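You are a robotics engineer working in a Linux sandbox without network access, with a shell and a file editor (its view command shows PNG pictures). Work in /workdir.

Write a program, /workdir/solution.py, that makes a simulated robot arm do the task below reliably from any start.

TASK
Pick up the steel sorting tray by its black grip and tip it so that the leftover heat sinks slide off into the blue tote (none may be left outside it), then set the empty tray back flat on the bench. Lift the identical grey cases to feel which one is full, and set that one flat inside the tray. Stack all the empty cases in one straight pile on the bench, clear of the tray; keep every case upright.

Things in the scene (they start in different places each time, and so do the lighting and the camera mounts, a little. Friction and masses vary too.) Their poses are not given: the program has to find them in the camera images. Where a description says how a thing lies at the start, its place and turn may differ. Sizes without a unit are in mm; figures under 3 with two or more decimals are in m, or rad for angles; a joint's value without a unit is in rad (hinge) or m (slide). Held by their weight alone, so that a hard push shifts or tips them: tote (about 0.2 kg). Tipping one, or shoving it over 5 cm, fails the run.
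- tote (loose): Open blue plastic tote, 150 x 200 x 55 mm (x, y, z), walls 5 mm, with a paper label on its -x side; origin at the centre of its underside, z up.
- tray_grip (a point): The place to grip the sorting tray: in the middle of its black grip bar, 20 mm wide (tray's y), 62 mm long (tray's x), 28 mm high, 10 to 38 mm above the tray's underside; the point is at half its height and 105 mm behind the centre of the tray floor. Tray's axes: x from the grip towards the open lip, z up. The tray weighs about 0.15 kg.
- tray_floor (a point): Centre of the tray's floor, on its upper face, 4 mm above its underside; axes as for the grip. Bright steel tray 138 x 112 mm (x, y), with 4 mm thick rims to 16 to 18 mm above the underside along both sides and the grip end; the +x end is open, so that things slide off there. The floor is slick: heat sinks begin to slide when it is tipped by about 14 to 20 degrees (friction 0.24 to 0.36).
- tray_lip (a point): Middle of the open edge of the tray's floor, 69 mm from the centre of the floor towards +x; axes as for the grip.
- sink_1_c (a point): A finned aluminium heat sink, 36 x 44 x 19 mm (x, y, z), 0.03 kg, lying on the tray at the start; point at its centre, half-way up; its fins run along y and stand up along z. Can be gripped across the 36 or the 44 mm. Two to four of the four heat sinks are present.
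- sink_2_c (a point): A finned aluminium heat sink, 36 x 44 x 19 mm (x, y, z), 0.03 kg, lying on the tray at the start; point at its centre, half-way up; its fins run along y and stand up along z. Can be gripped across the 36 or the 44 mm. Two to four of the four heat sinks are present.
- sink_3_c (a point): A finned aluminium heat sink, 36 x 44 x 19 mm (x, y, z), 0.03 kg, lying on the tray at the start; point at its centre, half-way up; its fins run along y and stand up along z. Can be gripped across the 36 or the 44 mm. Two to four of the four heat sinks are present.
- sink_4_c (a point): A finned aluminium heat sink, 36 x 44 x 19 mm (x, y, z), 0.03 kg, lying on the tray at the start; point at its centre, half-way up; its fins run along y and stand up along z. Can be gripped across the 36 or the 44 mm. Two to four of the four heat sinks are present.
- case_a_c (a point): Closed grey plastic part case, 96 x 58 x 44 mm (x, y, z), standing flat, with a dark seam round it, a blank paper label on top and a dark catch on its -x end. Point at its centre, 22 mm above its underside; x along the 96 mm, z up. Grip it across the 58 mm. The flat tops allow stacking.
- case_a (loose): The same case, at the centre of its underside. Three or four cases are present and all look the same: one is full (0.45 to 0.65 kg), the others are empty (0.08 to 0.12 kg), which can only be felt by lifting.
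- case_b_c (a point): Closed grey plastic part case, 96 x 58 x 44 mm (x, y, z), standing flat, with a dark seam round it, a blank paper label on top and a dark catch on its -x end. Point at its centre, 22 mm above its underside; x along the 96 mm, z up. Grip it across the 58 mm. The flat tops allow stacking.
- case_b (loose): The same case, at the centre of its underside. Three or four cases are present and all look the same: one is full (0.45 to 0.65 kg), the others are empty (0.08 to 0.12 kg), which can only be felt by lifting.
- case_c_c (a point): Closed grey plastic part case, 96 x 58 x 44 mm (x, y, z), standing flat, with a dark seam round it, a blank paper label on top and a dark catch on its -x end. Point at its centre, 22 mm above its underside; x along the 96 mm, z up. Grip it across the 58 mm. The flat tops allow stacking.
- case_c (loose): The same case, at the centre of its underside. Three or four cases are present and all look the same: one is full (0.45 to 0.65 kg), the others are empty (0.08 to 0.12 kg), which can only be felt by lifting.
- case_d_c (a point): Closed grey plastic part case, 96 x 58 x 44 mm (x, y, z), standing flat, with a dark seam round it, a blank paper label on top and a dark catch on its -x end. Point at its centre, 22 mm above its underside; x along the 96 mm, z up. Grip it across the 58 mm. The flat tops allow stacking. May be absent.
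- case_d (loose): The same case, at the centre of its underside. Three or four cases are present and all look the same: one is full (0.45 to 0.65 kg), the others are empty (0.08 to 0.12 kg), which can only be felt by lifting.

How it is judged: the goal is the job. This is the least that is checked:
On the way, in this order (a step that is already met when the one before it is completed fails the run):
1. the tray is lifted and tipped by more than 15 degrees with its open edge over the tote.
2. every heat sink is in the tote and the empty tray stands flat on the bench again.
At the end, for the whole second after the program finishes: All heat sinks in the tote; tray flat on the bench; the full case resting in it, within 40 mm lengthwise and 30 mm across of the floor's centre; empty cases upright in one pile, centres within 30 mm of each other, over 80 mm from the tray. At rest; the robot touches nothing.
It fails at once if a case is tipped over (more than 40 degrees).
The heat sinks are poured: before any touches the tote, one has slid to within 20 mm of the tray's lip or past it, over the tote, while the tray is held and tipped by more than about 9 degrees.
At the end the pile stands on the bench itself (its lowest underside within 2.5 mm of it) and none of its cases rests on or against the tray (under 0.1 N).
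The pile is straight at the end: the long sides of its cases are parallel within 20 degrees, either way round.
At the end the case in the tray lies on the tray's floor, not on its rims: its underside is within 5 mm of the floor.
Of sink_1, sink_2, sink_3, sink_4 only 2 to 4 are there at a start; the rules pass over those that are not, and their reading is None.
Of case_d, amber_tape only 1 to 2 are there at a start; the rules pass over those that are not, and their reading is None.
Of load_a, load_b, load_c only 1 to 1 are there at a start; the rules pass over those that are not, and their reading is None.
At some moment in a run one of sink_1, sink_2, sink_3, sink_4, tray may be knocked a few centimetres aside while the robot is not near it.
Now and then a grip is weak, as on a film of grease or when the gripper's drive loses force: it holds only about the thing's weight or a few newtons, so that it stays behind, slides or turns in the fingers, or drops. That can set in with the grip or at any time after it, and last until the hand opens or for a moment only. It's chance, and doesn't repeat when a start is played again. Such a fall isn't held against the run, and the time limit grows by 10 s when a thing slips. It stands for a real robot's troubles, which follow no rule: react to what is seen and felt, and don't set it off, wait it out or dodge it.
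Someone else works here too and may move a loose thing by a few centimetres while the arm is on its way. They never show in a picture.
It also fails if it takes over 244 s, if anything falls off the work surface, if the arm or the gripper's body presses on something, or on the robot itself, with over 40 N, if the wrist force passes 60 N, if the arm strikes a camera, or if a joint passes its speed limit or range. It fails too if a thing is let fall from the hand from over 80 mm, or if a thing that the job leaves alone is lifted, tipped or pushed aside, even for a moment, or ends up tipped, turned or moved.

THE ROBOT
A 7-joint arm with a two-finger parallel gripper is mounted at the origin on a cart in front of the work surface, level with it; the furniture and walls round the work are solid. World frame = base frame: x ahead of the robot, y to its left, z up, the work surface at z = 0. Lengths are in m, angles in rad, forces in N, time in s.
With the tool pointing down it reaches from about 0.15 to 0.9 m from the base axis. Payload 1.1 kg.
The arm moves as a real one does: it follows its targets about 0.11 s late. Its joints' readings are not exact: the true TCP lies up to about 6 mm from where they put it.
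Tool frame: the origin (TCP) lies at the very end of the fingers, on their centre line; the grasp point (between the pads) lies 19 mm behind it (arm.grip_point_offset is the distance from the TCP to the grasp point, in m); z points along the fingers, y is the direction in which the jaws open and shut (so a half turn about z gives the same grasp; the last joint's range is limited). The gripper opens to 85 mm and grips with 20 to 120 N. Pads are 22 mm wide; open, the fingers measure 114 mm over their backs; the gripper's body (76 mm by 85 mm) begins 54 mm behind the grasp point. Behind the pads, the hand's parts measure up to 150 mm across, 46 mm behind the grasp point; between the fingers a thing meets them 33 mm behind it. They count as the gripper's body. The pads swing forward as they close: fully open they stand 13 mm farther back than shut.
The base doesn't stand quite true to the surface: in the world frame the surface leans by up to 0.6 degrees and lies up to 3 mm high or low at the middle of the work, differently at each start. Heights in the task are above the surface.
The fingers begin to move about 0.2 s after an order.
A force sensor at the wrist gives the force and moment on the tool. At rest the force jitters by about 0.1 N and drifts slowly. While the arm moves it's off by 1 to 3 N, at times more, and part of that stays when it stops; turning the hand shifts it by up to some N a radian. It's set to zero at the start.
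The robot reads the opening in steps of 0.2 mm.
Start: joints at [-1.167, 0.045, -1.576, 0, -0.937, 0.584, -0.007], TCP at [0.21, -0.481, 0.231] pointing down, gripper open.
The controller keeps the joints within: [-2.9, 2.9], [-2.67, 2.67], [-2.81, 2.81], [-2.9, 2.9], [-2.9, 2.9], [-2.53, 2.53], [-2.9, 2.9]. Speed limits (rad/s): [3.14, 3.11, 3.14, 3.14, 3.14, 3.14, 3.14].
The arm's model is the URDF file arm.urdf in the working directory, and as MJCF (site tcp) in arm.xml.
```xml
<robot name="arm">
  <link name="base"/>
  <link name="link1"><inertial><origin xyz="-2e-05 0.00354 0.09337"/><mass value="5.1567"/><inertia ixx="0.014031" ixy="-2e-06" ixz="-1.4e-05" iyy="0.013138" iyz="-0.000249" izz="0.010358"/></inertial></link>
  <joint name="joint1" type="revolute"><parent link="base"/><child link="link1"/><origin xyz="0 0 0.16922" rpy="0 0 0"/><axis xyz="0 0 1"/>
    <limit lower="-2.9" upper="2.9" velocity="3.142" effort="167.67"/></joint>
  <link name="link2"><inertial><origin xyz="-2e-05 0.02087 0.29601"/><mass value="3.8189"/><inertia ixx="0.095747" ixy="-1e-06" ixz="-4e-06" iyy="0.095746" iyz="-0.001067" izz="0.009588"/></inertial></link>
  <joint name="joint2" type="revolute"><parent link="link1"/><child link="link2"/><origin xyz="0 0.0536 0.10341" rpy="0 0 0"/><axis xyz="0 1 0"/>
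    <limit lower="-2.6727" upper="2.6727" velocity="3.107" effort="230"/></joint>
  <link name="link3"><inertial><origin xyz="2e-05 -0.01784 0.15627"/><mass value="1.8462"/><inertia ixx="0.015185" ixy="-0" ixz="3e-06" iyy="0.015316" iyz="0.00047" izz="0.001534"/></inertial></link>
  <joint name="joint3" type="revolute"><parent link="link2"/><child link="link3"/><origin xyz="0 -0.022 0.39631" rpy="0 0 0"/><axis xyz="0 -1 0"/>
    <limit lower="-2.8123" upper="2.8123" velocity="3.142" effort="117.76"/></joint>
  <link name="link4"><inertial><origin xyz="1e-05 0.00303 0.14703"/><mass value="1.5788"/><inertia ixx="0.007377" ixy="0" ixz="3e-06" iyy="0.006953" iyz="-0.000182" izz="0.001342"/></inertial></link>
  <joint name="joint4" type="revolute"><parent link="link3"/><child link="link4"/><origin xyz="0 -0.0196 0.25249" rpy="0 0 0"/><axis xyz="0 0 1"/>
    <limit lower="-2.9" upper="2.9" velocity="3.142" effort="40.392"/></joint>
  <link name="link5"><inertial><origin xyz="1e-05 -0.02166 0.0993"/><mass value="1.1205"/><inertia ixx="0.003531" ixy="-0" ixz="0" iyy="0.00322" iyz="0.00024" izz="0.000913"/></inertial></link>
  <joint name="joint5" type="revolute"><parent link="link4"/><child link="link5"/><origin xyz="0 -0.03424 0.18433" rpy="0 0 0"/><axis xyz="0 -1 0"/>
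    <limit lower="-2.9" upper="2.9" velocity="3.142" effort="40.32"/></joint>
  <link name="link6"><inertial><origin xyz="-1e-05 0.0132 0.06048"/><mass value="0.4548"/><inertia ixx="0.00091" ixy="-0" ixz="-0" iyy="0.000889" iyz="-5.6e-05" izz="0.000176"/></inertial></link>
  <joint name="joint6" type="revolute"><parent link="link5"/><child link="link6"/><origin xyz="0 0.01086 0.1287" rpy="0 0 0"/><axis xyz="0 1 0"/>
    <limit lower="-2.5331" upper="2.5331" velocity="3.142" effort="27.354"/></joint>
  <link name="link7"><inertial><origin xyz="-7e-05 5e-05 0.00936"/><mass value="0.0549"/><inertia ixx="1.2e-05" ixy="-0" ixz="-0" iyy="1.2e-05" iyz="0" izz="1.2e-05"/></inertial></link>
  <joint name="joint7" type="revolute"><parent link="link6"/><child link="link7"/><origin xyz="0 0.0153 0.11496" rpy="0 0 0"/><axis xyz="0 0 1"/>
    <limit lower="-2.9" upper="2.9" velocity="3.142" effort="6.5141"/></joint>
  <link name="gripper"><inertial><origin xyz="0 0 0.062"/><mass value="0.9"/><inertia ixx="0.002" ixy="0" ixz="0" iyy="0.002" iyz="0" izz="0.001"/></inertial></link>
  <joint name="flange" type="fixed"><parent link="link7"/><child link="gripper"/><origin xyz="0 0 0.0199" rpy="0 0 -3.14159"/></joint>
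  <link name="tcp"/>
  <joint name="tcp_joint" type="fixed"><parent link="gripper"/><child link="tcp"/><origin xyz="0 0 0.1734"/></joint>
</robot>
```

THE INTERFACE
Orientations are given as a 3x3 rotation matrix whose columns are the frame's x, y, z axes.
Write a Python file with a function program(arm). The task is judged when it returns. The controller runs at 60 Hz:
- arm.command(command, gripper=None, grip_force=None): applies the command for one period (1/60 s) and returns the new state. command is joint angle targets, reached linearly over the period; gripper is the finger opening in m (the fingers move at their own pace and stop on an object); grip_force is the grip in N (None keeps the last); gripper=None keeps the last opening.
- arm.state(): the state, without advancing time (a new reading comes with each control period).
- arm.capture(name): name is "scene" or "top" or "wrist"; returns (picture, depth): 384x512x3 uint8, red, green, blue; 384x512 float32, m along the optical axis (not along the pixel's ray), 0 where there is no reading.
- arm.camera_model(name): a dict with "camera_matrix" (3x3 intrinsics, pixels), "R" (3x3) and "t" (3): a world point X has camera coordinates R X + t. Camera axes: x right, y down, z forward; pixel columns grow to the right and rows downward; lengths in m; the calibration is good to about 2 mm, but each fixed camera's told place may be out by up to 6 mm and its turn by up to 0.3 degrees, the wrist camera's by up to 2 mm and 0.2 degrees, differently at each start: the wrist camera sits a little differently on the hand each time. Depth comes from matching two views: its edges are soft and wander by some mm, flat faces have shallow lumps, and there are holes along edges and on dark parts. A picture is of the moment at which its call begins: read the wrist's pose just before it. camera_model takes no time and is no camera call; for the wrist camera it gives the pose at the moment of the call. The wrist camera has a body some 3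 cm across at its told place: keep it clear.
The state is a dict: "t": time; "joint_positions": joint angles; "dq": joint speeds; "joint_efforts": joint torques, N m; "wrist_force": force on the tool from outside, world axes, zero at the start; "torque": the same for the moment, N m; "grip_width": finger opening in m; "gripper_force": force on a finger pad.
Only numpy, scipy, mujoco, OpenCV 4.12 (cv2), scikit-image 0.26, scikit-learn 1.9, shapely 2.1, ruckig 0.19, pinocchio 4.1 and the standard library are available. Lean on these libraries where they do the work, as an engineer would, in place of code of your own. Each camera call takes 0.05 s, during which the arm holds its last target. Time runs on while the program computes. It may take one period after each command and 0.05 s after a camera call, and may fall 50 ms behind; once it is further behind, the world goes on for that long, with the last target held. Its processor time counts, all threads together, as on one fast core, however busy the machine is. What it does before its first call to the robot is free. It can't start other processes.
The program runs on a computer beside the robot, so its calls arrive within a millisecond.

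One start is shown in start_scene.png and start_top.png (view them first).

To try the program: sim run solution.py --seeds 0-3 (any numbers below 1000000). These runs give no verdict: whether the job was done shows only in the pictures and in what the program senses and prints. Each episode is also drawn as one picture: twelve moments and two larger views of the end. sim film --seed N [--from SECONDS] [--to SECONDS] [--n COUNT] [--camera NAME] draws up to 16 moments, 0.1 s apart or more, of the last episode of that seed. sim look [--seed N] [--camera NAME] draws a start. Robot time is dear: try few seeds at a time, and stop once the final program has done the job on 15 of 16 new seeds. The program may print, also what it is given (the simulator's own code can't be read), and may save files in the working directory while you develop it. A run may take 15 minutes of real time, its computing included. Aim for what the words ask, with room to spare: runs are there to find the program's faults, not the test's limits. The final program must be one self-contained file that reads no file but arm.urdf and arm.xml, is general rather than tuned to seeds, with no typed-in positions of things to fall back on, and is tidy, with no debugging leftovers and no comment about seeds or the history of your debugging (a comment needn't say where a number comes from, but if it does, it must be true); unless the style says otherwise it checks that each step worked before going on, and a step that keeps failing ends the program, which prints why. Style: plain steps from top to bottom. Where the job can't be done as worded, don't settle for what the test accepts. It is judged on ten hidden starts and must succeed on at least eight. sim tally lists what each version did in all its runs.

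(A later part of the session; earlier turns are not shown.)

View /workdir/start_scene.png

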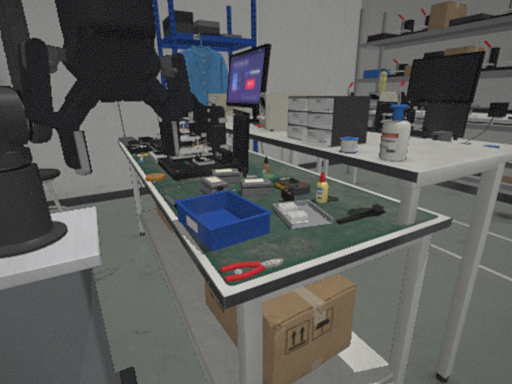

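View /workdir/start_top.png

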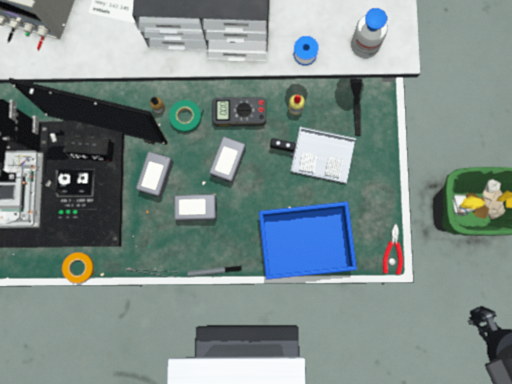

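```bash
cd /workdir; cat > solution.py <<'E'
"""Pour the heat sinks into the tote, put the full case in the tray, stack the empty cases.

The top camera surveys the bench between steps; the wrist camera measures each thing just
before it is gripped or something is set on it. Poses are 4x4 matrices with z up:
  hand: at the TCP, x towards the wrist camera, y along the jaws
  tray: at the centre of its floor, x towards the lip
  case, heat sink, tote: at the centre of the top, x along the long side
"""
import cv2
import mujoco
import numpy as np
import shapely
from ruckig import InputParameter, Ruckig, Trajectory
from scipy import ndimage
from scipy.spatial.transform import Rotation
from sklearn.linear_model import RANSACRegressor

PERIOD = 1 / 60
MAX_TRIES = 4                           # failures in a row that end the program
PARK = (0.23, -0.18, 0.17)              # hand position that leaves the top camera's view free
MAX_TWIST = 2.7                         # hand heading, from straight outwards
MAX_JOINT_SPEED = 2.5

# Outlines are boxes (centre x, centre y, length, width) in the thing's own frame.
CASE, CASE_HEIGHT = (0, 0, 0.096, 0.058), 0.044
TOTE, TOTE_HEIGHT = (0, 0, 0.200, 0.150), 0.055
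TRAY, TRAY_FLOOR = (0, 0, 0.138, 0.112), 0.004
GRIP, GRIP_TOP = (-0.105, 0, 0.062, 0.020), 0.034
SINK = (0, 0, 0.044, 0.036)
SINK_BY_HEIGHT = {0.019: SINK, 0.036: (0, 0, 0.044, 0.019), 0.044: (0, 0, 0.036, 0.019)}
KNUCKLES, BODY, CAMERA = (0, 0, 0.04, 0.145), (0, 0, 0.085, 0.085), (0.07, -0.017, 0.06, 0.04)

CASE_BITE = 0.036                       # how far the TCP goes below the top of what it grips
GRIP_BITE = 0.027
CARRY_HEIGHT = 0.078                    # of the tray's floor above the bench
POUR_HEIGHT = 0.069                     # of the tray's lip above the bench
PILE_TO_TRAY = 0.11                     # least gap planned between the two
EMPTY_BELOW, FULL_ABOVE = 2.2, 3.3      # case weights, N


class Retry(Exception):
    """A step did not work; it can be tried again after a fresh look."""


class Stop(Exception):
    """The job cannot be finished."""


# ---------------------------------------------------------------- geometry

def pose(x=0.0, y=0.0, z=0.0, yaw=0.0, pitch=0.0):
    frame = np.eye(4)
    frame[:3, :3] = Rotation.from_euler("ZY", [yaw, pitch]).as_matrix()
    frame[:3, 3] = x, y, z
    return frame


def heading(frame):
    return np.arctan2(-frame[0, 1], frame[1, 1])


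def wrap(angle, period=2 * np.pi):
    return (angle + period / 2) % period - period / 2


def bearing(frame):
    return np.arctan2(frame[1, 3], frame[0, 3])


def twist(hand):
    return wrap(heading(hand) - bearing(hand))


def turn_between(a, b):
    """The turn about the vertical from hand pose a to b that the last joint can make."""
    return bearing(b) + twist(b) - bearing(a) - twist(a)


def tilt_between(a, b):
    return np.arccos(np.clip(a[:3, 2] @ b[:3, 2], -1, 1))


def distance(a, b):
    """Horizontal distance between two poses."""
    return np.linalg.norm(a[:2, 3] - b[:2, 3])


def raised(frame, dz):
    return pose(z=dz) @ frame


def at_height(frame, z):
    return raised(frame, z - frame[2, 3])


def upright(frame):
    return pose(*frame[:3, 3], heading(frame))


def both_ways(frame):
    return [frame, frame @ pose(yaw=np.pi)]


def facing(frame, other):
    """The pose of a symmetric thing, taken the way round that is nearer to the other pose."""
    return max(both_ways(frame), key=lambda way: way[:3, 0] @ other[:3, 0])


def blend(a, b, shares):
    """Hand poses at the given shares of the straight way from a to b."""
    shares = np.asarray(shares)[:, None]
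    turn = np.array([0, 0, turn_between(a, b)])
    start = Rotation.from_matrix(a[:3, :3])
    lean = Rotation.from_rotvec(-turn) * Rotation.from_matrix(b[:3, :3]) * start.inv()
    frames = np.tile(np.eye(4), (len(shares), 1, 1))
    frames[:, :3, :3] = (Rotation.from_rotvec(shares * turn)
                         * Rotation.from_rotvec(shares * lean.as_rotvec()) * start).as_matrix()
    frames[:, :3, 3] = a[:3, 3] + shares * (b[:3, 3] - a[:3, 3])
    return frames


def local(frame, points):
    return (points - frame[:3, 3]) @ frame[:3, :3]


def inside(points, box, margin=0.0):
    return ((abs(points[..., 0] - box[0]) < box[2] / 2 + margin)
            & (abs(points[..., 1] - box[1]) < box[3] / 2 + margin))


def outline(frame, *boxes):
    shape = shapely.union_all([shapely.box(x - a / 2, y - b / 2, x + a / 2, y + b / 2)
                               for x, y, a, b in boxes])
    return shapely.transform(shape, lambda xy: xy @ frame[:2, :2].T + frame[:2, 3])


def hand_parts(opening):
    """The hand's outlines, each with the height of its underside above the TCP."""
    return [((0, 0, 0.024, opening + 0.03), 0.005), (KNUCKLES, 0.052), (BODY, 0.073),
            (CAMERA, 0.125)]


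def thinned(points, count):
    return points[::max(1, len(points) // count)]


def fit_plane(points, tolerance):
    """(a, b, c) of the plane z = a x + b y + c that most of the points lie on."""
    if len(points) < 100:
        raise Retry("too little of a surface is in view to measure it")
    points = thinned(points, 1500)
    fit = RANSACRegressor(residual_threshold=tolerance, stop_probability=0.9999, random_state=0)
    fit.fit(points[:, :2], points[:, 2])
    return np.r_[fit.estimator_.coef_, fit.estimator_.intercept_]


def on_plane(plane, frame):
    """The pose moved vertically on to the plane and laid flat on it."""
    x, y = frame[:2, 3]
    normal = np.r_[-plane[:2], 1] / np.linalg.norm(np.r_[plane[:2], 1])
    along = np.cross(frame[:3, 1], normal)
    along /= np.linalg.norm(along)
    result = pose(x, y, plane @ [x, y, 1])
    result[:3, :3] = np.c_[along, np.cross(normal, along), normal]
    return result


# ---------------------------------------------------------------- the arm

class Robot:
    """Straight, force-guarded moves of the hand, and its fingers."""

    def __init__(self, arm):
        self.arm = arm
        self.model = mujoco.MjModel.from_xml_path("arm.xml")
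        self.data = mujoco.MjData(self.model)
        self.target = np.array(arm.state()["joint_positions"])
        self.wrist_bend = self.target[4] + self.target[5]
        self.held_width = None

    def forward(self, joints):
        self.data.qpos[:] = joints
        mujoco.mj_kinematics(self.model, self.data)
        frame = np.eye(4)
        frame[:3, :3] = self.data.site_xmat[0].reshape(3, 3) * [1, -1, -1]
        frame[:3, 3] = self.data.site_xpos[0]
        return frame

    def inverse(self, goal):
        """Joints for a nearby hand pose; the spare freedom keeps joint 5 + joint 6 constant."""
        joints, jacobian = self.target, np.zeros((7, 7))
        jacobian[6, 4:6] = 1
        for _ in range(2):
            now = self.forward(joints)
            mujoco.mj_comPos(self.model, self.data)
            mujoco.mj_jacSite(self.model, self.data, jacobian[:3], jacobian[3:6], 0)
            error = np.r_[goal[:3, 3] - now[:3, 3],
                          Rotation.from_matrix(goal[:3, :3] @ now[:3, :3].T).as_rotvec(),
                          self.wrist_bend - joints[4] - joints[5]]
            joints = joints + np.linalg.solve(jacobian.T @ jacobian + 1e-6 * np.eye(7),
                                              jacobian.T @ error)
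        if ((abs(joints) > self.model.jnt_range[:, 1] - 0.02).any()
                or abs(joints - self.target).max() > MAX_JOINT_SPEED * PERIOD):
            raise Retry("the move would pass a joint limit")
        return joints

    @property
    def hand(self):
        return self.forward(self.target)

    @property
    def measured_hand(self):
        return self.forward(self.arm.state()["joint_positions"])

    @property
    def width(self):
        return self.arm.state()["grip_width"]

    @property
    def force(self):
        return np.array(self.arm.state()["wrist_force"])

    @property
    def holding(self):
        return self.held_width is not None and self.width > self.held_width - 0.008

    def wait(self, seconds):
        """Hold still; returns the mean upward force on the wrist."""
        return np.mean([self.arm.command(self.target)["wrist_force"][2]
                        for _ in range(round(seconds / PERIOD))])

    def steady_force(self):
        self.wait(0.25)
        return self.wait(0.25)

    def follow(self, goal, speed, stop):
        """Move straight to the goal; returns True if stop() ended the move early."""
        start = self.hand
        length = max(np.linalg.norm(goal[:3, 3] - start[:3, 3]), 1e-4,
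                     0.2 * abs(turn_between(start, goal)), 0.25 * tilt_between(start, goal))
        request, timing = InputParameter(1), Trajectory(1)
        request.current_position, request.target_position = [0.0], [length]
        request.max_velocity, request.max_acceleration, request.max_jerk = [speed], [0.8], [5.0]
        Ruckig(1).calculate(request, timing)
        times = np.arange(PERIOD, timing.duration + 0.1, PERIOD).clip(max=timing.duration)
        for frame in blend(start, goal, [timing.at_time(t)[0][0] / length for t in times]):
            self.target = self.inverse(frame)
            state = self.arm.command(self.target)
            if stop():
                if speed < 0.1:         # slow enough to stop dead without a jolt
                    self.target = np.array(state["joint_positions"])
                return True
        return False

    def move(self, goal, speed=0.35):
        limit = max(14.0, np.linalg.norm(self.force) + 8.0)

        def dropped():
            return self.held_width is not None and not self.holding

        if self.follow(goal, speed, lambda: dropped() or np.linalg.norm(self.force) > limit):
            raise Retry("it slipped out of the fingers" if dropped() else "the hand met something")

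    def touch_down(self, depth, speed=0.008):
        """Lower the hand by at most the depth; returns True once its load is supported."""
        support = self.wait(0.15) + 9.0
        return self.follow(raised(self.hand, -depth), speed,
                           lambda: self.force[2] > min(support, 5.0))

    def set_fingers(self, opening):
        self.held_width = None
        self.arm.command(self.target, gripper=opening)

    def release(self, gap=0.016):
        opening = min(self.width + gap, 0.085)
        self.set_fingers(opening)
        self.wait(0.6)
        if self.width < opening - 0.004:
            raise Retry("the fingers did not open")

    def grip(self, width, force):
        """Close on a thing of this width, giving way upwards as the pads swing forward."""
        self.arm.command(self.target, gripper=0.0, grip_force=force)
        for _ in range(round(1.0 / PERIOD)):
            if self.force[2] > 8.0:
                self.target = self.inverse(raised(self.hand, 0.00005))
            self.arm.command(self.target)
        if abs(self.width - width) > 0.005:
            raise Retry(f"the fingers closed to {1e3 * self.width:.0f} mm, not {1e3 * width:.0f}")
        self.held_width = self.width

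    def look(self, camera="wrist", shift=(0, 0, 0)):
        self.wait(0.15)
        hand, model = self.measured_hand, self.arm.camera_model(camera)
        return View(model, *self.arm.capture(camera), hand, shift)


# ---------------------------------------------------------------- seeing

class View:
    """One picture, with each pixel's place in the world, colour class and height over the bench."""

    def __init__(self, model, picture, depth, hand, shift):
        self.hand = hand
        matrix, rotation = np.array(model["camera_matrix"]), np.array(model["R"])
        offset = model["t"] - rotation @ shift
        self.projection = matrix @ np.c_[rotation, offset]
        nearest = ndimage.distance_transform_edt(depth <= 0, return_distances=False,
                                                 return_indices=True)
        depth = cv2.medianBlur(depth[tuple(nearest)], 3)
        self.smooth = cv2.morphologyEx(depth, cv2.MORPH_GRADIENT, np.ones((5, 5))) < 0.04 * depth
        rows, columns = np.indices(depth.shape)
        rays = np.dstack([columns, rows, np.ones_like(rows)]) @ np.linalg.inv(matrix).T
        self.points = (rays * depth[..., None] - offset) @ rotation

        red, green, blue = cv2.split(cv2.blur(picture.astype(np.float32), (3, 3)) + 1)
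        value = np.maximum.reduce([red, green, blue])
        self.blue = (blue > 1.8 * red) & (blue > 1.25 * green)
        self.green = (green > 1.12 * red) & (green > blue)
        self.grey = ~self.green & (np.minimum.reduce([red, green, blue]) > 0.72 * value)
        mat = self.green & (abs(self.points[..., 2]) < 0.025)
        self.plane, self.bright = np.zeros(3), np.zeros_like(mat)
        if mat.sum() > 2000:
            self.plane = fit_plane(self.points[mat], 0.001 + 0.004 * np.median(depth[mat]))
            self.bright = self.grey & (value > 1.3 * np.percentile(value[mat], 70))
        self.height = self.points[..., 2] - self.points[..., :2] @ self.plane[:2] - self.plane[2]

    def search(self, guess, layers, reach, turns, cell):
        """Best pose in the guess's plane, within the reach and among the turns (degrees).

        Each layer is (evidence image, height over the plane, [(box, weight), ...]); a pose
        scores the weighted sum of the evidence that falls inside its boxes.
        """
        extent = max(max(abs(b[0]) + b[2] / 2, b[3] / 2) for *_, boxes in layers for b, _ in boxes)
        near = round(reach / cell)
        half = near + round(extent / cell) + 4
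        pull = 1e-3 * cell * np.hypot(*np.mgrid[-near:near + 1, -near:near + 1])
        layers = [(np.float32(evidence), z, boxes) for evidence, z, boxes in layers]
        best_score, best = -np.inf, guess
        for turn in np.radians(turns):
            frame = guess @ pose(yaw=turn)
            score = -pull
            for evidence, z, boxes in layers:
                grid = [[cell, 0, -half * cell], [0, cell, -half * cell], [0, 0, z], [0, 0, 1]]
                flat = cv2.warpPerspective(evidence, self.projection @ frame @ grid,
                                           (2 * half + 1,) * 2,
                                           flags=cv2.INTER_LINEAR | cv2.WARP_INVERSE_MAP)
                flat = cv2.GaussianBlur(flat, (0, 0), 0.003 / cell)
                for (x, _, length, width), weight in boxes:
                    sums = cv2.boxFilter(flat, -1, (int(length / cell) | 1, int(width / cell) | 1))
                    row, column = half - near, half - near + round(x / cell)
                    score = score + weight * length * width * sums[row:row + 2 * near + 1,
                                                                   column:column + 2 * near + 1]
            _, top, _, (column, row) = cv2.minMaxLoc(score)
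            if top > best_score:
                best_score, best = top, frame @ pose((column - near) * cell, (row - near) * cell)
        return best

    def confirm(self, name, frame, box, evidence, share):
        """Retry unless this share of the box shows the thing, and little of it denies it."""
        x, y = np.mgrid[-0.47:0.47:20j, -0.47:0.47:20j].reshape(2, -1)
        u, v, w = self.projection @ frame @ [box[0] + x * box[2], y * box[3], 0 * x, 0 * x + 1]
        seen = ndimage.map_coordinates(evidence, [v / w, u / w], order=0)
        if np.mean(seen > 0) < share or np.mean(seen < 0) > 0.15:
            raise Retry(f"the {name} is not where it was expected")

    def evidence(self, mask, frame, below, above):
        """+1 where the mask lies about the frame's plane, 0 where the plane is hidden, else -1."""
        z = self.points @ frame[:3, 2] - frame[:3, 3] @ frame[:3, 2]
        return np.where(z > above, 0, np.where(mask & (z > -below), 1, -1)).astype(np.float32)

    def face(self, frame, box, mask, spread):
        """The pose laid on the main flat face seen inside its box."""
        points = local(frame, self.points)
        mask = mask & self.smooth & inside(points, box, -0.007) & (abs(points[..., 2]) < spread)
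        return on_plane(fit_plane(self.points[mask], 0.001), frame)

    def blobs(self, mask, opening):
        """The points of each connected patch of the mask, the largest first."""
        mask = cv2.morphologyEx(np.uint8(mask), cv2.MORPH_OPEN, np.ones((opening, opening)))
        labels, _ = ndimage.label(mask)
        return sorted((self.points[part][labels[part] == i + 1]
                       for i, part in enumerate(ndimage.find_objects(labels))), key=len)[::-1]


def ringed(box, weight=0.3):
    """Search boxes that favour a patch of just this size over a part of a larger one."""
    return [(box, 1 + weight), ((*box[:2], box[2] + 0.024, box[3] + 0.024), -weight)]


def bounding_box(points):
    """Pose, length and width of the smallest rectangle round the points."""
    (x, y), (a, b), angle = cv2.minAreaRect(np.float32(points[:, :2]))
    yaw = np.radians(angle if a > b else angle + 90)
    return pose(x, y, np.percentile(points[:, 2], 70), yaw), max(a, b), min(a, b)


def measure_tote(view, guess):
    evidence = view.evidence(view.blue, guess, 0.08, 0.008)
    tote = view.search(guess, [(evidence, 0, [(TOTE, 1)])], 0.06, range(-24, 25, 2), 0.002)
    view.confirm("tote", tote, TOTE, evidence.clip(min=0), 0.2)
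    return tote


def measure_case(view, guess, reach=0.06):
    evidence = view.evidence(view.grey, guess, 0.016, 0.02)
    case = view.search(guess, [(evidence, 0, ringed(CASE))], reach, range(-40, 41, 5), 0.002)
    case = view.face(case, CASE, view.grey, 0.025)
    evidence = view.evidence(view.grey, case, 0.005, 0.005)
    case = view.search(case, [(evidence, 0, [(CASE, 1)])], 0.012, range(-7, 8), 0.001)
    view.confirm("case", case, CASE, evidence, 0.4)
    return case


def measure_tray(view, guess, reach=0.06, turn=40):
    steel = view.grey & (view.bright | (view.height > 0.0025))
    tray = view.face(guess, TRAY, steel, 0.07)
    evidence = view.evidence(steel, tray, 0.003, 0.024)
    tray = view.search(tray, [(evidence, 0, [(TRAY, 1)])], reach, range(-turn, turn + 1, 4), 0.002)
    tray = view.face(tray, TRAY, steel, 0.006)
    evidence = view.evidence(steel, tray, 0.0025, 0.024)
    tray = view.search(tray, [(evidence, 0.008, [(TRAY, 1)])], 0.012, range(-4, 5), 0.001)
    view.confirm("tray", tray, TRAY, evidence, 0.3)
    return tray


def tray_is_loaded(view, tray):
    points = local(tray, view.points)
    z = points[inside(points, TRAY, -0.011) & (abs(points[..., 2] - 0.02) < 0.028), 2]
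    return np.mean(z > 0.007) > 0.02


def measure_sink(view, guess, others):
    """Pose and outline of a heat sink lying on the bench on any of its sides."""
    metal = view.grey & (view.height > 0.005) & (view.height < 0.05)
    for frame, box in others:
        metal &= ~inside(local(upright(frame), view.points), box, 0.004)
    near = metal & inside(local(guess, view.points), SINK, 0.005)
    if near.sum() < 200:
        raise Retry("the heat sink is not where it was expected")
    top = np.percentile(view.height[near], 90)
    height = min(SINK_BY_HEIGHT, key=lambda h: abs(h - top))
    box = SINK_BY_HEIGHT[height]
    evidence = np.where(metal & (view.height > height - 0.015), 1, -0.5)
    sink = view.search(on_plane(view.plane, guess) @ pose(z=height),
                       [(evidence, -0.005, ringed(box))], 0.04, range(-90, 90, 3), 0.001)
    return sink, box


class Bench:
    """What is where on the bench, and a height map for keeping the hand clear of it."""

    CELL, CORNER, SHAPE = 0.004, np.array([0.0, -0.7]), (250, 350)

    def __init__(self, robot):
        self.robot = robot
        self.shift = np.zeros(3)        # from the top camera's world to the arm's
        xy = (np.moveaxis(np.indices(self.SHAPE), 0, -1) + 0.5) * self.CELL + self.CORNER
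        self.centres = np.dstack([xy, np.zeros(self.SHAPE)])
        self.zone = None                # cells that no clutter stands on
        self.survey()
        if not 3 <= len(self.cases) <= 4:
            raise Retry(f"{len(self.cases)} cases are in view, not three or four")

    def cells(self, points):
        index = ((points[..., :2] - self.CORNER) / self.CELL).astype(int)
        return index[..., 0].clip(0, self.SHAPE[0] - 1), index[..., 1].clip(0, self.SHAPE[1] - 1)

    def under(self, frames, box):
        """Cells under the box, one row for each of the poses."""
        axes = [c + np.linspace(-size / 2, size / 2, int(size / 0.008) + 2)
                for c, size in zip(box[:2], box[2:])]
        spots = np.dstack(np.meshgrid(*axes)).reshape(-1, 2)
        frames = np.asarray(frames)
        return self.cells(spots @ frames[:, :2, :2].transpose(0, 2, 1) + frames[:, None, :2, 3])

    def covered(self, frame, box, margin=0.0):
        return inside(local(upright(frame), self.centres), box, margin)

    def things(self):
        return [(self.tray, TRAY), (self.tray, GRIP), (self.tote, TOTE),
                *((case, CASE) for case in self.cases)]

    def height_of(self, frame):
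        return frame[2, 3] - self.view.plane @ [*frame[:2, 3], 1]

    def survey(self):
        """Find everything in a picture from the top camera; the arm must be parked."""
        view = self.view = self.robot.look("top", self.shift)
        reach = np.linalg.norm(view.hand[:2, 3])
        arm = (inside(local(pose(yaw=bearing(view.hand)), view.points), (0, 0, 2 * reach, 0), 0.14)
               & (view.height > 0.07))
        mat = view.green & (abs(view.height) < 0.008)
        bare = cv2.morphologyEx(np.uint8(mat), cv2.MORPH_CLOSE, np.ones((3, 3))) > 0
        bare |= ndimage.binary_fill_holes(bare) & ~ndimage.binary_propagation(
            abs(view.height) > 0.007, mask=~bare)
        self.heights, self.bare = np.zeros(self.SHAPE), np.zeros(self.SHAPE, bool)
        np.maximum.at(self.heights, self.cells(view.points[~arm]), view.height[~arm])
        self.bare[self.cells(view.points[bare])] = True
        self.bare &= self.heights < 0.012

        if self.zone is None:
            zone = ~arm & (view.height > -0.02) & (view.height < 0.065)
        else:
            zone = ~arm & (view.height > -0.02) & self.zone[self.cells(view.points - self.shift)]
        self.tote = self.find_tote(view, zone)
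        self.tray = self.find_tray(view, zone, pose(*np.median(view.points[mat], axis=0)))
        self.cases = self.find_cases(view, zone)
        if self.zone is None:
            used = np.any([self.covered(*thing, 0.016) for thing in self.things()], axis=0)
            self.zone = ndimage.binary_closing(self.bare | used)
            zone &= self.zone[self.cells(view.points)]
        self.strays = self.find_strays(view, zone)
        in_tote = (view.grey & (view.height < 0.05)
                   & inside(local(self.tote, view.points), TOTE, -0.008)
                   & ~inside(local(self.tray, view.points), TRAY, 0.008))
        self.sinks_in_tote = in_tote.sum() > 60

    def find_tote(self, view, zone):
        blobs = view.blobs(view.blue & zone, 3)
        if not blobs:
            raise Retry("the tote is not in view")
        guess = on_plane(view.plane, bounding_box(blobs[0])[0]) @ pose(z=TOTE_HEIGHT)
        return measure_tote(view, guess if self.zone is None else self.tote)

    def find_tray(self, view, zone, middle):
        steel = view.bright & zone & (view.height < 0.13)
        grip = view.grey & ~view.bright & zone & (view.height > 0.015)
        tray = view.search(raised(middle, 0.01),
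                           [(steel, 0, ringed(TRAY, 1)), (grip, 0.025, ringed(GRIP, 0.5))],
                           0.45, range(0, 360, 6), 0.004)
        floor = steel & inside(local(tray, view.points), TRAY)
        view.confirm("tray", tray, TRAY, np.float32(view.grey & zone), 0.7)
        return at_height(tray, np.percentile(view.points[floor, 2], 30))

    def find_cases(self, view, zone):
        """The top case of each pile, and each case that stands alone."""
        cases = []
        for points in view.blobs(view.grey & zone & (view.height > 0.034), 7):
            while len(points) > 500:
                guess = bounding_box(points)[0]
                evidence = view.evidence(view.grey & zone & (view.height > 0.03), guess, 0.018, 1)
                for case in cases:
                    evidence[inside(local(case, view.points), CASE)] = -1
                case = view.search(guess, [(evidence, 0, ringed(CASE))], 0.07, range(0, 180, 4),
                                   0.002)
                around = local(case, view.points)
                label = inside(around, CASE, -0.018)
                ring = inside(around, CASE, 0.03) & ~inside(around, CASE, 0.008)
                rest = points[~inside(local(case, points), CASE, 0.006)]
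                if (len(points) - len(rest) < 750 or not label.any()
                        or view.bright[label].mean() < 0.6 or view.green[ring].mean() < 0.1):
                    break
                cases.append(at_height(case, np.median(view.points[label, 2])))
                points = rest
        return cases

    def find_strays(self, view, zone):
        """Heat sinks that lie on the bench."""
        metal = view.bright & zone & (view.height > 0.005) & (view.height < 0.05)
        for frame, box in self.things():
            metal &= ~inside(local(frame, view.points), box, 0.006)
        return [bounding_box(points)[0] for points in view.blobs(metal, 3) if len(points) > 60]

    def align(self, wrist):
        """Shift the top camera's world so that its heights agree with a wrist view."""
        keep = wrist.smooth & (abs(wrist.height - 0.03) < 0.04)
        points, heights = thinned(wrist.points[keep], 5000), thinned(wrist.height[keep], 5000)

        def mismatch(shift):
            u, v, w = self.view.projection @ np.c_[points - shift, np.ones(len(points))].T
            seen = ndimage.map_coordinates(self.view.height, [v / w, u / w], order=0)
            return abs(seen - heights).clip(0.005, 0.025).mean()

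        steps = np.arange(-0.02, 0.021, 0.002)
        shift = min((np.array([x, y, 0]) for x in steps for y in steps), key=mismatch)
        self.shift = self.shift + shift
        cells = np.round(shift[:2] / self.CELL).astype(int)
        self.heights, self.bare = (np.roll(m, cells, (0, 1)) for m in (self.heights, self.bare))
        for frame in [self.tray, self.tote, *self.cases, *self.strays]:
            frame[:3, 3] += shift

    def refresh(self, wrist):
        """Update the low part of the height map from a wrist view."""
        keep = wrist.smooth & (wrist.height > -0.01) & (local(wrist.hand, wrist.points)[..., 2] < 0)
        seen = np.full(self.SHAPE, -1.0)
        np.maximum.at(seen, self.cells(wrist.points[keep]), wrist.height[keep])
        self.heights = np.where((seen > -1) & (self.heights < 0.06), seen, self.heights)

    def remove(self, frame, *boxes):
        """Take a thing that is about to be moved off the maps."""
        for box in boxes:
            gone = self.covered(frame, box, 0.012) & (self.heights < self.height_of(frame) + 0.05)
            gone &= ~self.covered(self.tote, TOTE)
            self.heights[gone], self.bare[gone] = 0, True

    def gaps(self, frames, box, blocked):
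        """For each pose, the distance from the box to the blocked cells; negative if on them."""
        room = ndimage.distance_transform_edt(~blocked) - ndimage.distance_transform_edt(blocked)
        return self.CELL * room[self.under(frames, box)].min(axis=1)

    def hand_gaps(self, hands, opening):
        """Room round the hand at each of the poses, which are all of about one height."""
        z = self.height_of(hands[0])
        gaps = np.min([self.gaps(hands, box, self.heights > max(z + underside - 0.008, 0.014))
                       for box, underside in hand_parts(opening)], axis=0)
        return np.where([abs(twist(hand)) < MAX_TWIST for hand in hands], gaps, -1.0)

    def best_hand(self, hands, opening, costs=0.0):
        """The hand pose with the most room; with enough room, the cheapest and least turned."""
        now = self.robot.hand
        gaps = self.hand_gaps(hands, opening)
        turns = np.abs([turn_between(now, hand) for hand in hands])
        best = np.argmax(gaps.clip(max=0.016) - 0.001 * turns - costs)
        return hands[best], gaps[best]

    def travel(self, goal, load=None):
        """Go up, across and down to the goal, passing over everything on the way."""
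        start = self.robot.hand
        path = blend(start, goal, np.linspace(0, 1, 60))
        heights = ndimage.maximum_filter(self.heights, 7)
        parts = hand_parts(0.085) + ([(load, -0.012)] if load else [])
        z = max(heights[self.under(path, box)].max() - underside for box, underside in parts) + 0.018
        if start[2, 3] < z:
            self.robot.move(at_height(start, z))
        self.robot.move(at_height(goal, max(z, goal[2, 3])))
        if goal[2, 3] < z:
            self.robot.move(goal, 0.15)

    def park_and_survey(self):
        park = pose(*PARK)
        self.travel(park @ pose(yaw=bearing(park) + np.clip(twist(self.robot.hand), -1.5, 1.5)))
        self.survey()


# ---------------------------------------------------------------- the job

class Job:
    """The steps of the job, and how far it has got."""

    def __init__(self, robot, bench):
        self.robot, self.bench = robot, bench
        self.case_count = len(bench.cases)
        self.tray_home = None
        self.tray_set_down = False
        self.full_case_placed = False
        self.pile = None
        self.stacked = 0

    def repeat(self, name, step, done):
        """Do the step, surveying the bench after each go, until done() says that it worked."""
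        failures = 0
        for _ in range(3 * MAX_TRIES):
            try:
                if failures:
                    self.let_go()
                    self.bench.park_and_survey()
                if done():
                    return
                step()
                self.bench.park_and_survey()
                failures = 0
            except Retry as reason:
                failures += 1
                print(f"{name}: {reason}")
                if failures == MAX_TRIES:
                    raise Stop(f"{name} failed {failures} times in a row: {reason}")
        raise Stop(f"{name} keeps coming undone")

    def let_go(self):
        """After a failure, set down whatever is still in the fingers and back away."""
        robot = self.robot
        robot.wait(0.4)
        if robot.held_width is not None and robot.width > 0.012:
            robot.touch_down(robot.hand[2, 3], 0.015)
        robot.set_fingers(min(robot.width + 0.025, 0.085))
        robot.wait(0.7)
        robot.move(robot.hand @ pose(z=0.05), 0.08)

    def look_closely(self, measure, guess, viewpoint, load=None):
        """Measure a thing from viewpoint(its pose), following it if it has been moved."""
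        for _ in range(3):
            self.bench.travel(viewpoint(guess), load)
            view = self.robot.look()
            found = measure(view, guess)
            if distance(found, guess) < 0.018:
                return found, view
            guess = found
        raise Retry("the thing to be measured keeps moving")

    def reach_and_grip(self, hand, bite, width, force, still_there):
        """Grip a thing after a last look at it; returns the wrist force without its weight."""
        robot = self.robot
        robot.move(hand @ pose(z=bite + 0.012), 0.2)
        still_there(robot.look())
        unloaded = robot.wait(0.25)
        robot.move(hand, 0.03)
        robot.grip(width, force)
        return unloaded

    def set_down(self, hand, gap=0.016):
        """Lower the load until it is felt to stand with the hand about here, and let it go."""
        robot = self.robot
        robot.move(raised(hand, 0.025), 0.15)
        robot.move(raised(hand, 0.005), 0.025)
        if not robot.touch_down(0.012):
            raise Retry("nothing was felt underneath when setting down")
        robot.wait(0.2)
        robot.release(gap)
        robot.move(robot.hand @ pose(z=0.05), 0.12)

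    # ---- the tray and the heat sinks

    def tray_is_done(self):
        return self.tray_set_down and self.bench.sinks_in_tote and not self.bench.strays

    def empty_tray(self):
        """Pour the tray out and set it back; heat sinks that were spilt are picked up."""
        bench = self.bench
        self.robot.set_fingers(0.05)
        tray, view = self.look_closely(measure_tray, bench.tray, self.over_tray)
        if self.tray_home is None:
            self.tray_home = on_plane(view.plane, tray) @ pose(z=TRAY_FLOOR)
            bench.align(view)
        loaded = tray_is_loaded(view, tray)
        self.tray_set_down = False
        if bench.strays and not loaded and bench.height_of(tray) < 0.025:
            bench.tray = tray
            self.collect_stray()
            return
        bench.remove(bench.tray, TRAY, GRIP)
        site = self.choose_tray_site()
        self.lift_tray(tray)
        if loaded:
            self.pour()
        self.put_tray_down(site)
        self.tray_set_down = True

    @staticmethod
    def over_tray(tray):
        return upright(tray) @ pose(-0.045, 0, 0.125)

    def choose_tray_site(self):
        """Bare bench near where the tray stood, with room to put a case in it."""
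        bench = self.bench
        steps = np.arange(-0.08, 0.081, 0.01)
        moves = np.array([(x, y, yaw) for x in steps for y in steps for yaw in (-0.2, 0, 0.2)])
        sites = np.array([self.tray_home @ pose(x, y, 0, yaw) for x, y, yaw in moves])
        blocked = ~bench.bare
        for case in bench.cases:
            blocked |= bench.covered(case, hand_parts(0.085)[0][0])
        gaps = np.min([bench.gaps(sites, TRAY, blocked), bench.gaps(sites, GRIP, blocked),
                       bench.hand_gaps(sites @ pose(GRIP[0], 0, GRIP_TOP - GRIP_BITE), 0.05),
                       bench.hand_gaps(sites @ pose(z=CASE_HEIGHT - CASE_BITE), 0.075)], axis=0)
        best = np.argmax(gaps.clip(max=0.03) - np.linalg.norm(moves * [0.1, 0.1, 0.01], axis=1))
        if gaps[best] <= 0:
            raise Retry("there is no room to set the tray down")
        return sites[best]

    def lift_tray(self, tray):
        def still_there(view):
            now = measure_tray(view, tray)
            if distance(now @ pose(GRIP[0]), tray @ pose(GRIP[0])) > 0.009:
                raise Retry("the tray was moved")

        self.hold = pose(GRIP[0], 0, GRIP_TOP - GRIP_BITE)      # the hand in the tray's frame
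        self.reach_and_grip(tray @ self.hold, GRIP_BITE, GRIP[3], 100, still_there)
        self.move_tray(raised(tray, 0.018), tries=1)
        self.carry_tray(at_height(upright(tray), max(self.tray_home[2, 3] + CARRY_HEIGHT - TRAY_FLOOR,
                                                     tray[2, 3] + 0.018)))

    def move_tray(self, goal, speed=0.12, tries=2):
        """Move the held tray and see that it got there; a turn in the fingers is made up for."""
        for _ in range(tries):
            self.robot.move(goal @ self.hold, speed)
            view = self.robot.look()
            expected = view.hand @ np.linalg.inv(self.hold)
            tray = measure_tray(view, expected, 0.02, 4)
            self.hold = np.linalg.inv(tray) @ view.hand
            if tilt_between(tray, expected) < 0.06 and abs(tray[2, 3] - expected[2, 3]) < 0.007:
                return tray, view
            if tilt_between(tray, view.hand) > 0.5:
                break
        raise Retry("the tray turns in the fingers")

    def carry_tray(self, goal):
        """Carry the tray in short stages, so that a slip is seen before it drags anything along."""
        start = self.robot.hand @ np.linalg.inv(self.hold)
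        stages = int(max(np.linalg.norm(goal[:3, 3] - start[:3, 3]) / 0.05,
                         tilt_between(start, goal) / 0.3)) + 1
        for frame in blend(start, goal, np.arange(1, stages + 1) / stages):
            tray, view = self.move_tray(frame)
        return tray, view

    def pour(self):
        """Bring the lip over the middle of the tote and tip the tray about it until it is empty."""
        bench = self.bench

        def over_tote(height, degrees=0):
            lip = at_height(upright(facing(bench.tote, self.tray_home)),
                            self.tray_home[2, 3] - TRAY_FLOOR + height)
            return lip @ pose(-0.015, pitch=np.radians(degrees)) @ pose(-TRAY[2] / 2)

        def tote_has_moved():
            before = bench.tote
            bench.tote = measure_tote(self.robot.look("top", bench.shift), before)
            return distance(before, bench.tote) > 0.008

        for _ in range(MAX_TRIES):
            self.carry_tray(over_tote(CARRY_HEIGHT))
            if not tote_has_moved():
                break
        else:
            raise Retry("the tote keeps moving")
        for degrees in (11, 18, 25, 32):
            self.move_tray(over_tote(POUR_HEIGHT, degrees), 0.05)
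        self.robot.wait(0.5)
        tray, view = self.carry_tray(over_tote(CARRY_HEIGHT))
        if tray_is_loaded(view, tray):
            print("a heat sink is still on the tray after pouring")

    def put_tray_down(self, site):
        _, view = self.carry_tray(raised(site, CARRY_HEIGHT - TRAY_FLOOR))
        site = on_plane(view.plane, site) @ pose(z=TRAY_FLOOR)
        self.set_down(site @ self.hold, 0.03)
        self.robot.move(self.over_tray(site))
        view = self.robot.look()
        tray = measure_tray(view, site)
        lean = np.degrees(tilt_between(tray, site))
        # Empty, the tray is heavier at its grip and rocks back on to it when let go.
        if lean > 11 or tray[2, 3] - site[2, 3] > 0.015:
            raise Retry("the tray does not stand on the bench")
        if tray_is_loaded(view, tray):
            raise Retry("the tray is not empty")
        print(f"the empty tray is back on the bench, leaning {lean:.1f} degrees")

    def collect_stray(self):
        """Put a spilt heat sink in the tote, or back on the tray if none has been poured yet."""
        robot, bench = self.robot, self.bench
        guess = bench.strays[0]
        robot.set_fingers(0.062)
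        bench.travel(pose(*guess[:2, 3], 0.11, bearing(guess)) @ pose(-0.04))
        view = robot.look()
        sink, box = measure_sink(view, guess, bench.things())

        def still_there(view):
            if distance(measure_sink(view, sink, bench.things())[0], sink) > 0.008:
                raise Retry("the heat sink was moved")

        bench.refresh(view)
        bench.heights[bench.covered(sink, box, 0.005)] = 0
        bite = 0.015
        hand, _ = bench.best_hand([sink @ pose(z=-bite, yaw=i * np.pi / 2) for i in range(4)], 0.062)
        width = box[3] if abs(hand[:3, 0] @ sink[:3, 0]) > 0.7 else box[2]
        self.reach_and_grip(hand, bite, width, 30, still_there)
        if bench.sinks_in_tote:
            bench.tote = measure_tote(robot.look("top", bench.shift), bench.tote)
        target = upright(bench.tote if bench.sinks_in_tote else bench.tray)
        above, _ = bench.best_hand(both_ways(at_height(target, 0.09)), 0.062)
        bench.travel(above, SINK)
        robot.move(at_height(above, hand[2, 3] + 0.05), 0.08)
        if not robot.touch_down(0.06, 0.015):
            raise Retry("nothing was felt under the heat sink")
        robot.release()
        robot.move(above, 0.12)
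        print("picked up a spilt heat sink")

    # ---- the cases

    def loose_cases(self):
        """The cases still to be dealt with, after checking the finished ones against the survey."""
        bench = self.bench
        loose = list(bench.cases)
        in_tray = [case for case in loose
                   if inside(local(bench.tray, case[:3, 3]), (0, 0, 0.056, 0.044))
                   and bench.height_of(case) < TRAY_FLOOR + CASE_HEIGHT + 0.008]
        self.full_case_placed = self.full_case_placed and bool(in_tray)
        if self.full_case_placed:
            loose = [case for case in loose if case is not in_tray[0]]
        if self.stacked:
            top = min(bench.cases, key=lambda case: distance(case, self.pile), default=None)
            if top is None or distance(top, self.pile) > 0.08:
                raise Retry("the pile is not in view")
            count = round(bench.height_of(top) / CASE_HEIGHT)
            if count <= self.stacked:
                self.stacked, self.pile = count, top
                loose = [case for case in loose if case is not top]
        return loose

    def cases_are_done(self):
        if self.loose_cases():
            return False
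        if not self.full_case_placed or self.stacked != self.case_count - 1:
            raise Retry(f"no loose case is in view, but {self.stacked} of {self.case_count} are "
                        f"stacked and {'one' if self.full_case_placed else 'none'} is in the tray")
        return True

    def sort_case(self):
        """Lift a case and, by its weight, put it in the tray or on the pile."""
        bench = self.bench
        loose = self.loose_cases()
        if self.stacked:                # clear the pile's neighbours while it is low
            case = min(loose, key=lambda case: distance(case, self.pile))
        else:
            case = max(loose, key=lambda case: distance(case, bench.tray))
        others = [other for other in loose if other is not case]
        case, weight = self.lift_case(case)
        print(f"the case weighs {weight:.1f} N")
        try:
            if weight > FULL_ABOVE and not self.full_case_placed:
                self.put_case_in_tray()
            elif weight > EMPTY_BELOW:
                raise Retry("the weight fits neither an empty case nor the one full case")
            elif self.stacked:
                self.put_case_on_pile()
            else:
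                self.start_pile(case, others)
        except Retry:
            if self.robot.holding:
                bench.travel(raised(case @ self.hold, 0.03), CASE)
                self.set_down(case @ self.hold)
            raise

    def lift_case(self, guess):
        """Lift a case a little; returns where it stood and its weight."""
        robot, bench = self.robot, self.bench
        robot.set_fingers(0.08)
        standing = bench.heights.copy()
        bench.remove(guess, CASE)
        hand, _ = bench.best_hand(both_ways(guess @ pose(z=-CASE_BITE)), 0.07)
        cleared, bench.heights = bench.heights, standing
        case, view = self.look_closely(measure_case, facing(guess, hand),
                                       lambda case: upright(case) @ pose(-0.02, 0, 0.065))
        bench.heights = cleared
        bench.refresh(view)
        bench.remove(case, CASE)

        offsets = np.arange(-0.024, 0.025, 0.008)
        for opening in (0.08, 0.068):
            hand, gap = bench.best_hand([case @ pose(x, 0, -CASE_BITE) for x in offsets], opening,
                                        0.3 * abs(offsets))
            if gap > 0.006:
                break
        if gap < 0:
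            raise Retry("there is no room for the hand round the case")
        robot.set_fingers(opening)

        def still_there(view):
            now = measure_case(view, case)
            if distance(now, case) > 0.005 or abs(wrap(heading(now) - heading(case))) > 0.1:
                raise Retry("the case was moved")

        self.hold = np.linalg.inv(case) @ hand                  # the hand in the case's frame
        unloaded = self.reach_and_grip(hand, CASE_BITE, CASE[3], 60, still_there)
        robot.move(raised(hand, 0.02), 0.06)
        weight = unloaded - robot.steady_force()
        lifted = self.check_held_case(robot.look())
        if lifted[2, 3] < case[2, 3] + 0.015 or tilt_between(lifted, case) > 0.08:
            raise Retry("the case slides in the fingers")
        return case, weight

    def check_held_case(self, view):
        """Measure how the case sits in the fingers; returns its pose."""
        case = measure_case(view, view.hand @ np.linalg.inv(self.hold), 0.02)
        self.hold = np.linalg.inv(case) @ view.hand
        return case

    def place_case(self, goal):
        """Set the held case down so that it has the goal pose, and see that it has."""
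        self.bench.travel(raised(goal @ self.hold, 0.03), CASE)
        self.check_held_case(self.robot.look())
        self.set_down(goal @ self.hold)
        self.bench.heights[self.bench.covered(goal, CASE)] = self.bench.height_of(goal)
        case = measure_case(self.robot.look(), goal)
        if (distance(case, goal) > 0.01 or abs(case[2, 3] - goal[2, 3]) > 0.004
                or tilt_between(case, goal) > 0.05 or abs(wrap(heading(case) - heading(goal))) > 0.14):
            raise Retry("the case does not stand where it was put")
        return case

    def put_case_in_tray(self):
        bench = self.bench
        top = pose(z=TRAY_FLOOR + CASE_HEIGHT)

        def best_goal(tray, plane):
            """The case's pose in the tray once its weight has pressed the tray flat."""
            flat = on_plane(plane, tray) @ top
            offsets = np.array([(x, y) for x in (0, 0.012) for y in (0, -0.006, 0.006)])
            standing = bench.heights.copy()
            bench.remove(bench.tray, TRAY)
            hand, gap = bench.best_hand(
                [way @ self.hold for x, y in offsets for way in both_ways(flat @ pose(x, y))],
                0.075, 0.4 * np.linalg.norm(offsets, axis=1).repeat(2))
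            bench.heights = standing
            if gap < 0:
                raise Retry("there is no room for the hand over the tray")
            return hand @ np.linalg.inv(self.hold)

        def viewpoint(tray):
            return upright(best_goal(tray, bench.view.plane)) @ pose(-0.05, 0, 0.04)

        tray, view = self.look_closely(measure_tray, bench.tray, viewpoint, CASE)
        self.place_case(best_goal(tray, view.plane))
        self.full_case_placed = True

    def start_pile(self, case, others):
        """Set the first empty case on bare bench where a pile will be in nothing's way."""
        bench = self.bench
        blocked = ~bench.bare | bench.covered(bench.tray, TRAY, PILE_TO_TRAY)
        blocked |= bench.covered(bench.tray, GRIP, PILE_TO_TRAY)
        for other in others:
            blocked |= bench.covered(other, KNUCKLES)
        z = on_plane(bench.view.plane, case)[2, 3] + CASE_HEIGHT
        spots = bench.centres[::3, ::3][ndimage.binary_erosion(~blocked, iterations=7)[::3, ::3]]
        if not len(spots):
            raise Retry("there is no room for the pile")
        turns = np.radians(np.arange(-90, 91, 15))
        sites = np.tile([pose(z=z, yaw=heading(case) + turn) for turn in turns], (len(spots), 1, 1))
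        sites[:, :2, 3] = spots[:, :2].repeat(len(turns), axis=0)
        gaps = np.minimum(bench.gaps(sites, CASE, blocked), bench.hand_gaps(sites @ self.hold, 0.08))
        tall = bench.gaps(sites, BODY, bench.heights > 0.1)
        costs = (0.05 * np.linalg.norm(sites[:, :2, 3] - case[:2, 3], axis=1)
                 + 0.002 * np.tile(abs(turns), len(spots)))
        best = np.argmax(gaps.clip(max=0.03) + 0.2 * tall.clip(max=0.12) - costs)
        if gaps[best] <= 0:
            raise Retry("there is no room for the pile")
        plane = self.robot.look().plane
        self.pile = self.place_case(on_plane(plane, sites[best]) @ pose(z=CASE_HEIGHT))
        self.stacked = 1

    def put_case_on_pile(self):
        bench = self.bench
        on_top = pose(z=CASE_HEIGHT)
        hand, _ = bench.best_hand([way @ on_top @ self.hold for way in both_ways(self.pile)], 0.075)

        def viewpoint(pile):
            """Beside the pile, where the camera sees it past the held case."""
            return bench.best_hand([upright(pile) @ pose(-0.06, y, 0.05) for y in (0.07, -0.07)],
                                   0.06, np.array([0, 0.004]))[0]

        pile, _ = self.look_closely(measure_case, facing(self.pile, hand), viewpoint, CASE)
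        self.pile = self.place_case(pile @ on_top)
        self.stacked += 1

    def final_check(self):
        bench = self.bench
        if bench.strays or not bench.sinks_in_tote:
            raise Stop("a heat sink lies outside the tote")
        gap = outline(self.pile, CASE).distance(outline(bench.tray, TRAY, GRIP))
        if gap < 0.08:
            raise Stop(f"the pile is only {1e3 * gap:.0f} mm from the tray")
        print(f"done: {self.stacked} empty cases are stacked {1e3 * gap:.0f} mm from the tray")


def program(arm):
    cv2.setNumThreads(1)
    robot = Robot(arm)
    try:
        job = Job(robot, Bench(robot))
        job.repeat("emptying the tray", job.empty_tray, job.tray_is_done)
        job.repeat("sorting the cases", job.sort_case, job.cases_are_done)
        job.final_check()
    except (Retry, Stop) as reason:
        print(f"stopped: {reason}")
    robot.wait(0.3)
E
cat > dev/off.py <<'E'
import sys,pickle,time;sys.path.insert(0,'.')
from solution import *
np.set_printoptions(precision=4,suppress=True,linewidth=200)
class Fake:
    def __init__(s,f): s.L=pickle.load(open(f,'rb'));s.i=0
    def state(s): return s.L['c'][s.i][1]
    def command(s,*a,**k): return s.state()
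    def camera_model(s,n): return s.L['c'][s.i][2]
    def capture(s,n): return s.L['c'][s.i][3:5]
def P(f): return '(%.1f %.1f %.1f y%.1f t%.1f)'%(*f[:3,3]*1e3,np.degrees(heading(f)),np.degrees(tilt_between(f,np.eye(4))))
def rep(b): print('tray',P(b.tray),'tote',P(b.tote),'cases',*map(P,b.cases),'strays',*map(P,b.strays),b.sinks_in_tote)
if __name__=='__main__':
    a=Fake('dev/probe.pkl');r=Robot(a);t=time.process_time();b=Bench(r);print(time.process_time()-t);rep(b)
    cv2.imwrite('/tmp/m.png',cv2.resize(np.hstack([b.bare*255,b.zone*255,(b.heights*2000).clip(0,255)]).astype(np.uint8)[::-1,::-1],None,fx=1.8,fy=1.8,interpolation=0))
    def V(i): a.i=i;return r.look()
    for i in (2,3,4):
        v=V(i);t=time.process_time();T=measure_tray(v,b.tray);print(i,P(T),P(T@pose(GRIP[0])),tray_is_loaded(v,T),time.process_time()-t)
    t=time.process_time();b.align(V(3));print(b.shift,time.process_time()-t)
    for i in (5,6,7,10,11,12,13,14,15,16):
        t=time.process_time();v=V(i);T=measure_tray(v,v.hand@pose(.105,0,-.007),.02,4);print(i,P(np.linalg.inv(T)@v.hand),tray_is_loaded(v,T),time.process_time()-t,v.plane)
    for i in (17,18,22,23,27,28):
        v=V(i);g=min(b.cases,key=lambda c:distance(c,v.hand));print(i,P(g),P(measure_case(v,g)))
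    for i in (19,20,24,25,29,30):
        v=V(i);print(i,P(np.linalg.inv(measure_case(v,v.hand@pose(z=.036),.02))@v.hand))
    a.i=8;print(P(measure_tote(r.look('top',b.shift),b.tote)))
    a.i=-1;b.survey();rep(b)
E
OMP_NUM_THREADS=1 python3 dev/off.py
```

View /tmp/m.png

```text
0.32851675300000005
tray (630.0 -160.0 -1.0 y-78.0 t0.0) tote (427.4 -201.2 52.3 y85.0 t0.4) cases (442.9 -21.1 39.9 y75.0 t0.0) (582.2 138.8 38.5 y5.7 t0.0) (539.1 17.4 41.1 y86.2 t0.0) (452.5 185.7 40.5 y44.5 t0.0) strays False
2 (630.4 -162.0 -0.3 y-78.0 t1.2) (608.6 -59.3 0.1 y-78.0 t1.2) True 0.05949527499999996
3 (630.2 -161.0 -0.1 y-78.0 t1.2) (608.4 -58.3 0.5 y-78.0 t1.2) True 0.054882383000000035
4 (631.3 -161.8 -0.1 y-79.0 t1.0) (611.3 -58.7 0.2 y-79.0 t1.0) True 0.03506946700000002
[ 0.006 -0.006  0.   ] 0.10855243300000006
5 (-95.9 -2.2 5.9 y2.0 t1.0) True 0.059394165999999915 [-0.018  -0.0007  0.0093]
6 (-96.9 -2.1 6.0 y2.0 t0.6) True 0.0575285539999999 [-0.0181 -0.0007  0.0094]
7 (-97.0 -2.3 6.0 y2.0 t0.6) True 0.058166684000000135 [-0.018  -0.0009  0.0092]
10 (-96.9 -2.1 6.0 y2.0 t0.6) True 0.05453336199999992 [-0.0178 -0.0013  0.0081]
11 (-96.9 -2.3 6.0 y2.0 t0.6) True 0.054096860999999885 [-0.0157  0.0002  0.0071]
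12 (-96.2 -2.1 6.2 y0.0 t1.1) False 0.05633224400000003 [-0.0134  0.0015  0.0062]
13 (-96.7 -1.4 6.2 y-1.0 t1.3) False 0.05289586099999988 [-0.0107  0.0025  0.0053]
14 (-96.2 -2.0 6.3 y-0.0 t1.1) False 0.05199967999999977 [-0.0094  0.0027  0.0049]
15 (-96.7 -1.4 6.1 y-1.0 t1.3) False 0.051333860000000175 [-0.014   0.0011  0.0064]
16 (-96.2 -2.0 6.2 y0.0 t1.2) False 0.05203201999999996 [-0.0178 -0.0013  0.0081]
17 (545.1 11.4 41.1 y86.2 t0.0) (541.2 12.7 41.1 y85.2 t1.0)
18 (545.1 11.4 41.1 y86.2 t0.0) (541.3 13.7 41.3 y86.2 t1.1)
22 (458.5 179.7 40.5 y44.5 t0.0) (454.7 183.0 42.0 y48.5 t1.3)
23 (458.5 179.7 40.5 y44.5 t0.0) (454.7 182.9 42.1 y48.5 t1.2)
27 (448.9 -27.1 39.9 y75.0 t0.0) (441.2 -25.1 42.4 y75.0 t1.1)
28 (448.9 -27.1 39.9 y75.0 t0.0) (441.4 -24.1 42.5 y77.0 t1.1)
19 (-2.7 -1.5 -36.2 y-0.0 t0.9)
20 (-2.7 -1.5 -36.2 y0.0 t0.9)
24 (-2.1 -1.1 -36.3 y-1.0 t1.5)
25 (-2.2 -1.1 -36.2 y-1.0 t1.4)
29 (-2.7 -1.3 -36.3 y-1.0 t0.8)
30 (-2.7 -1.5 -36.2 y-0.0 t0.9)
(433.4 -207.2 52.3 y85.0 t0.4)
tray (643.8 -166.0 4.0 y-72.0 t0.0) tote (433.4 -207.2 52.3 y85.0 t0.4) cases (587.1 131.8 38.9 y5.1 t0.0) (456.7 181.8 39.3 y46.4 t0.0) (445.9 -25.4 39.6 y76.2 t0.0) (545.2 11.9 41.5 y84.7 t0.0) strays True
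```

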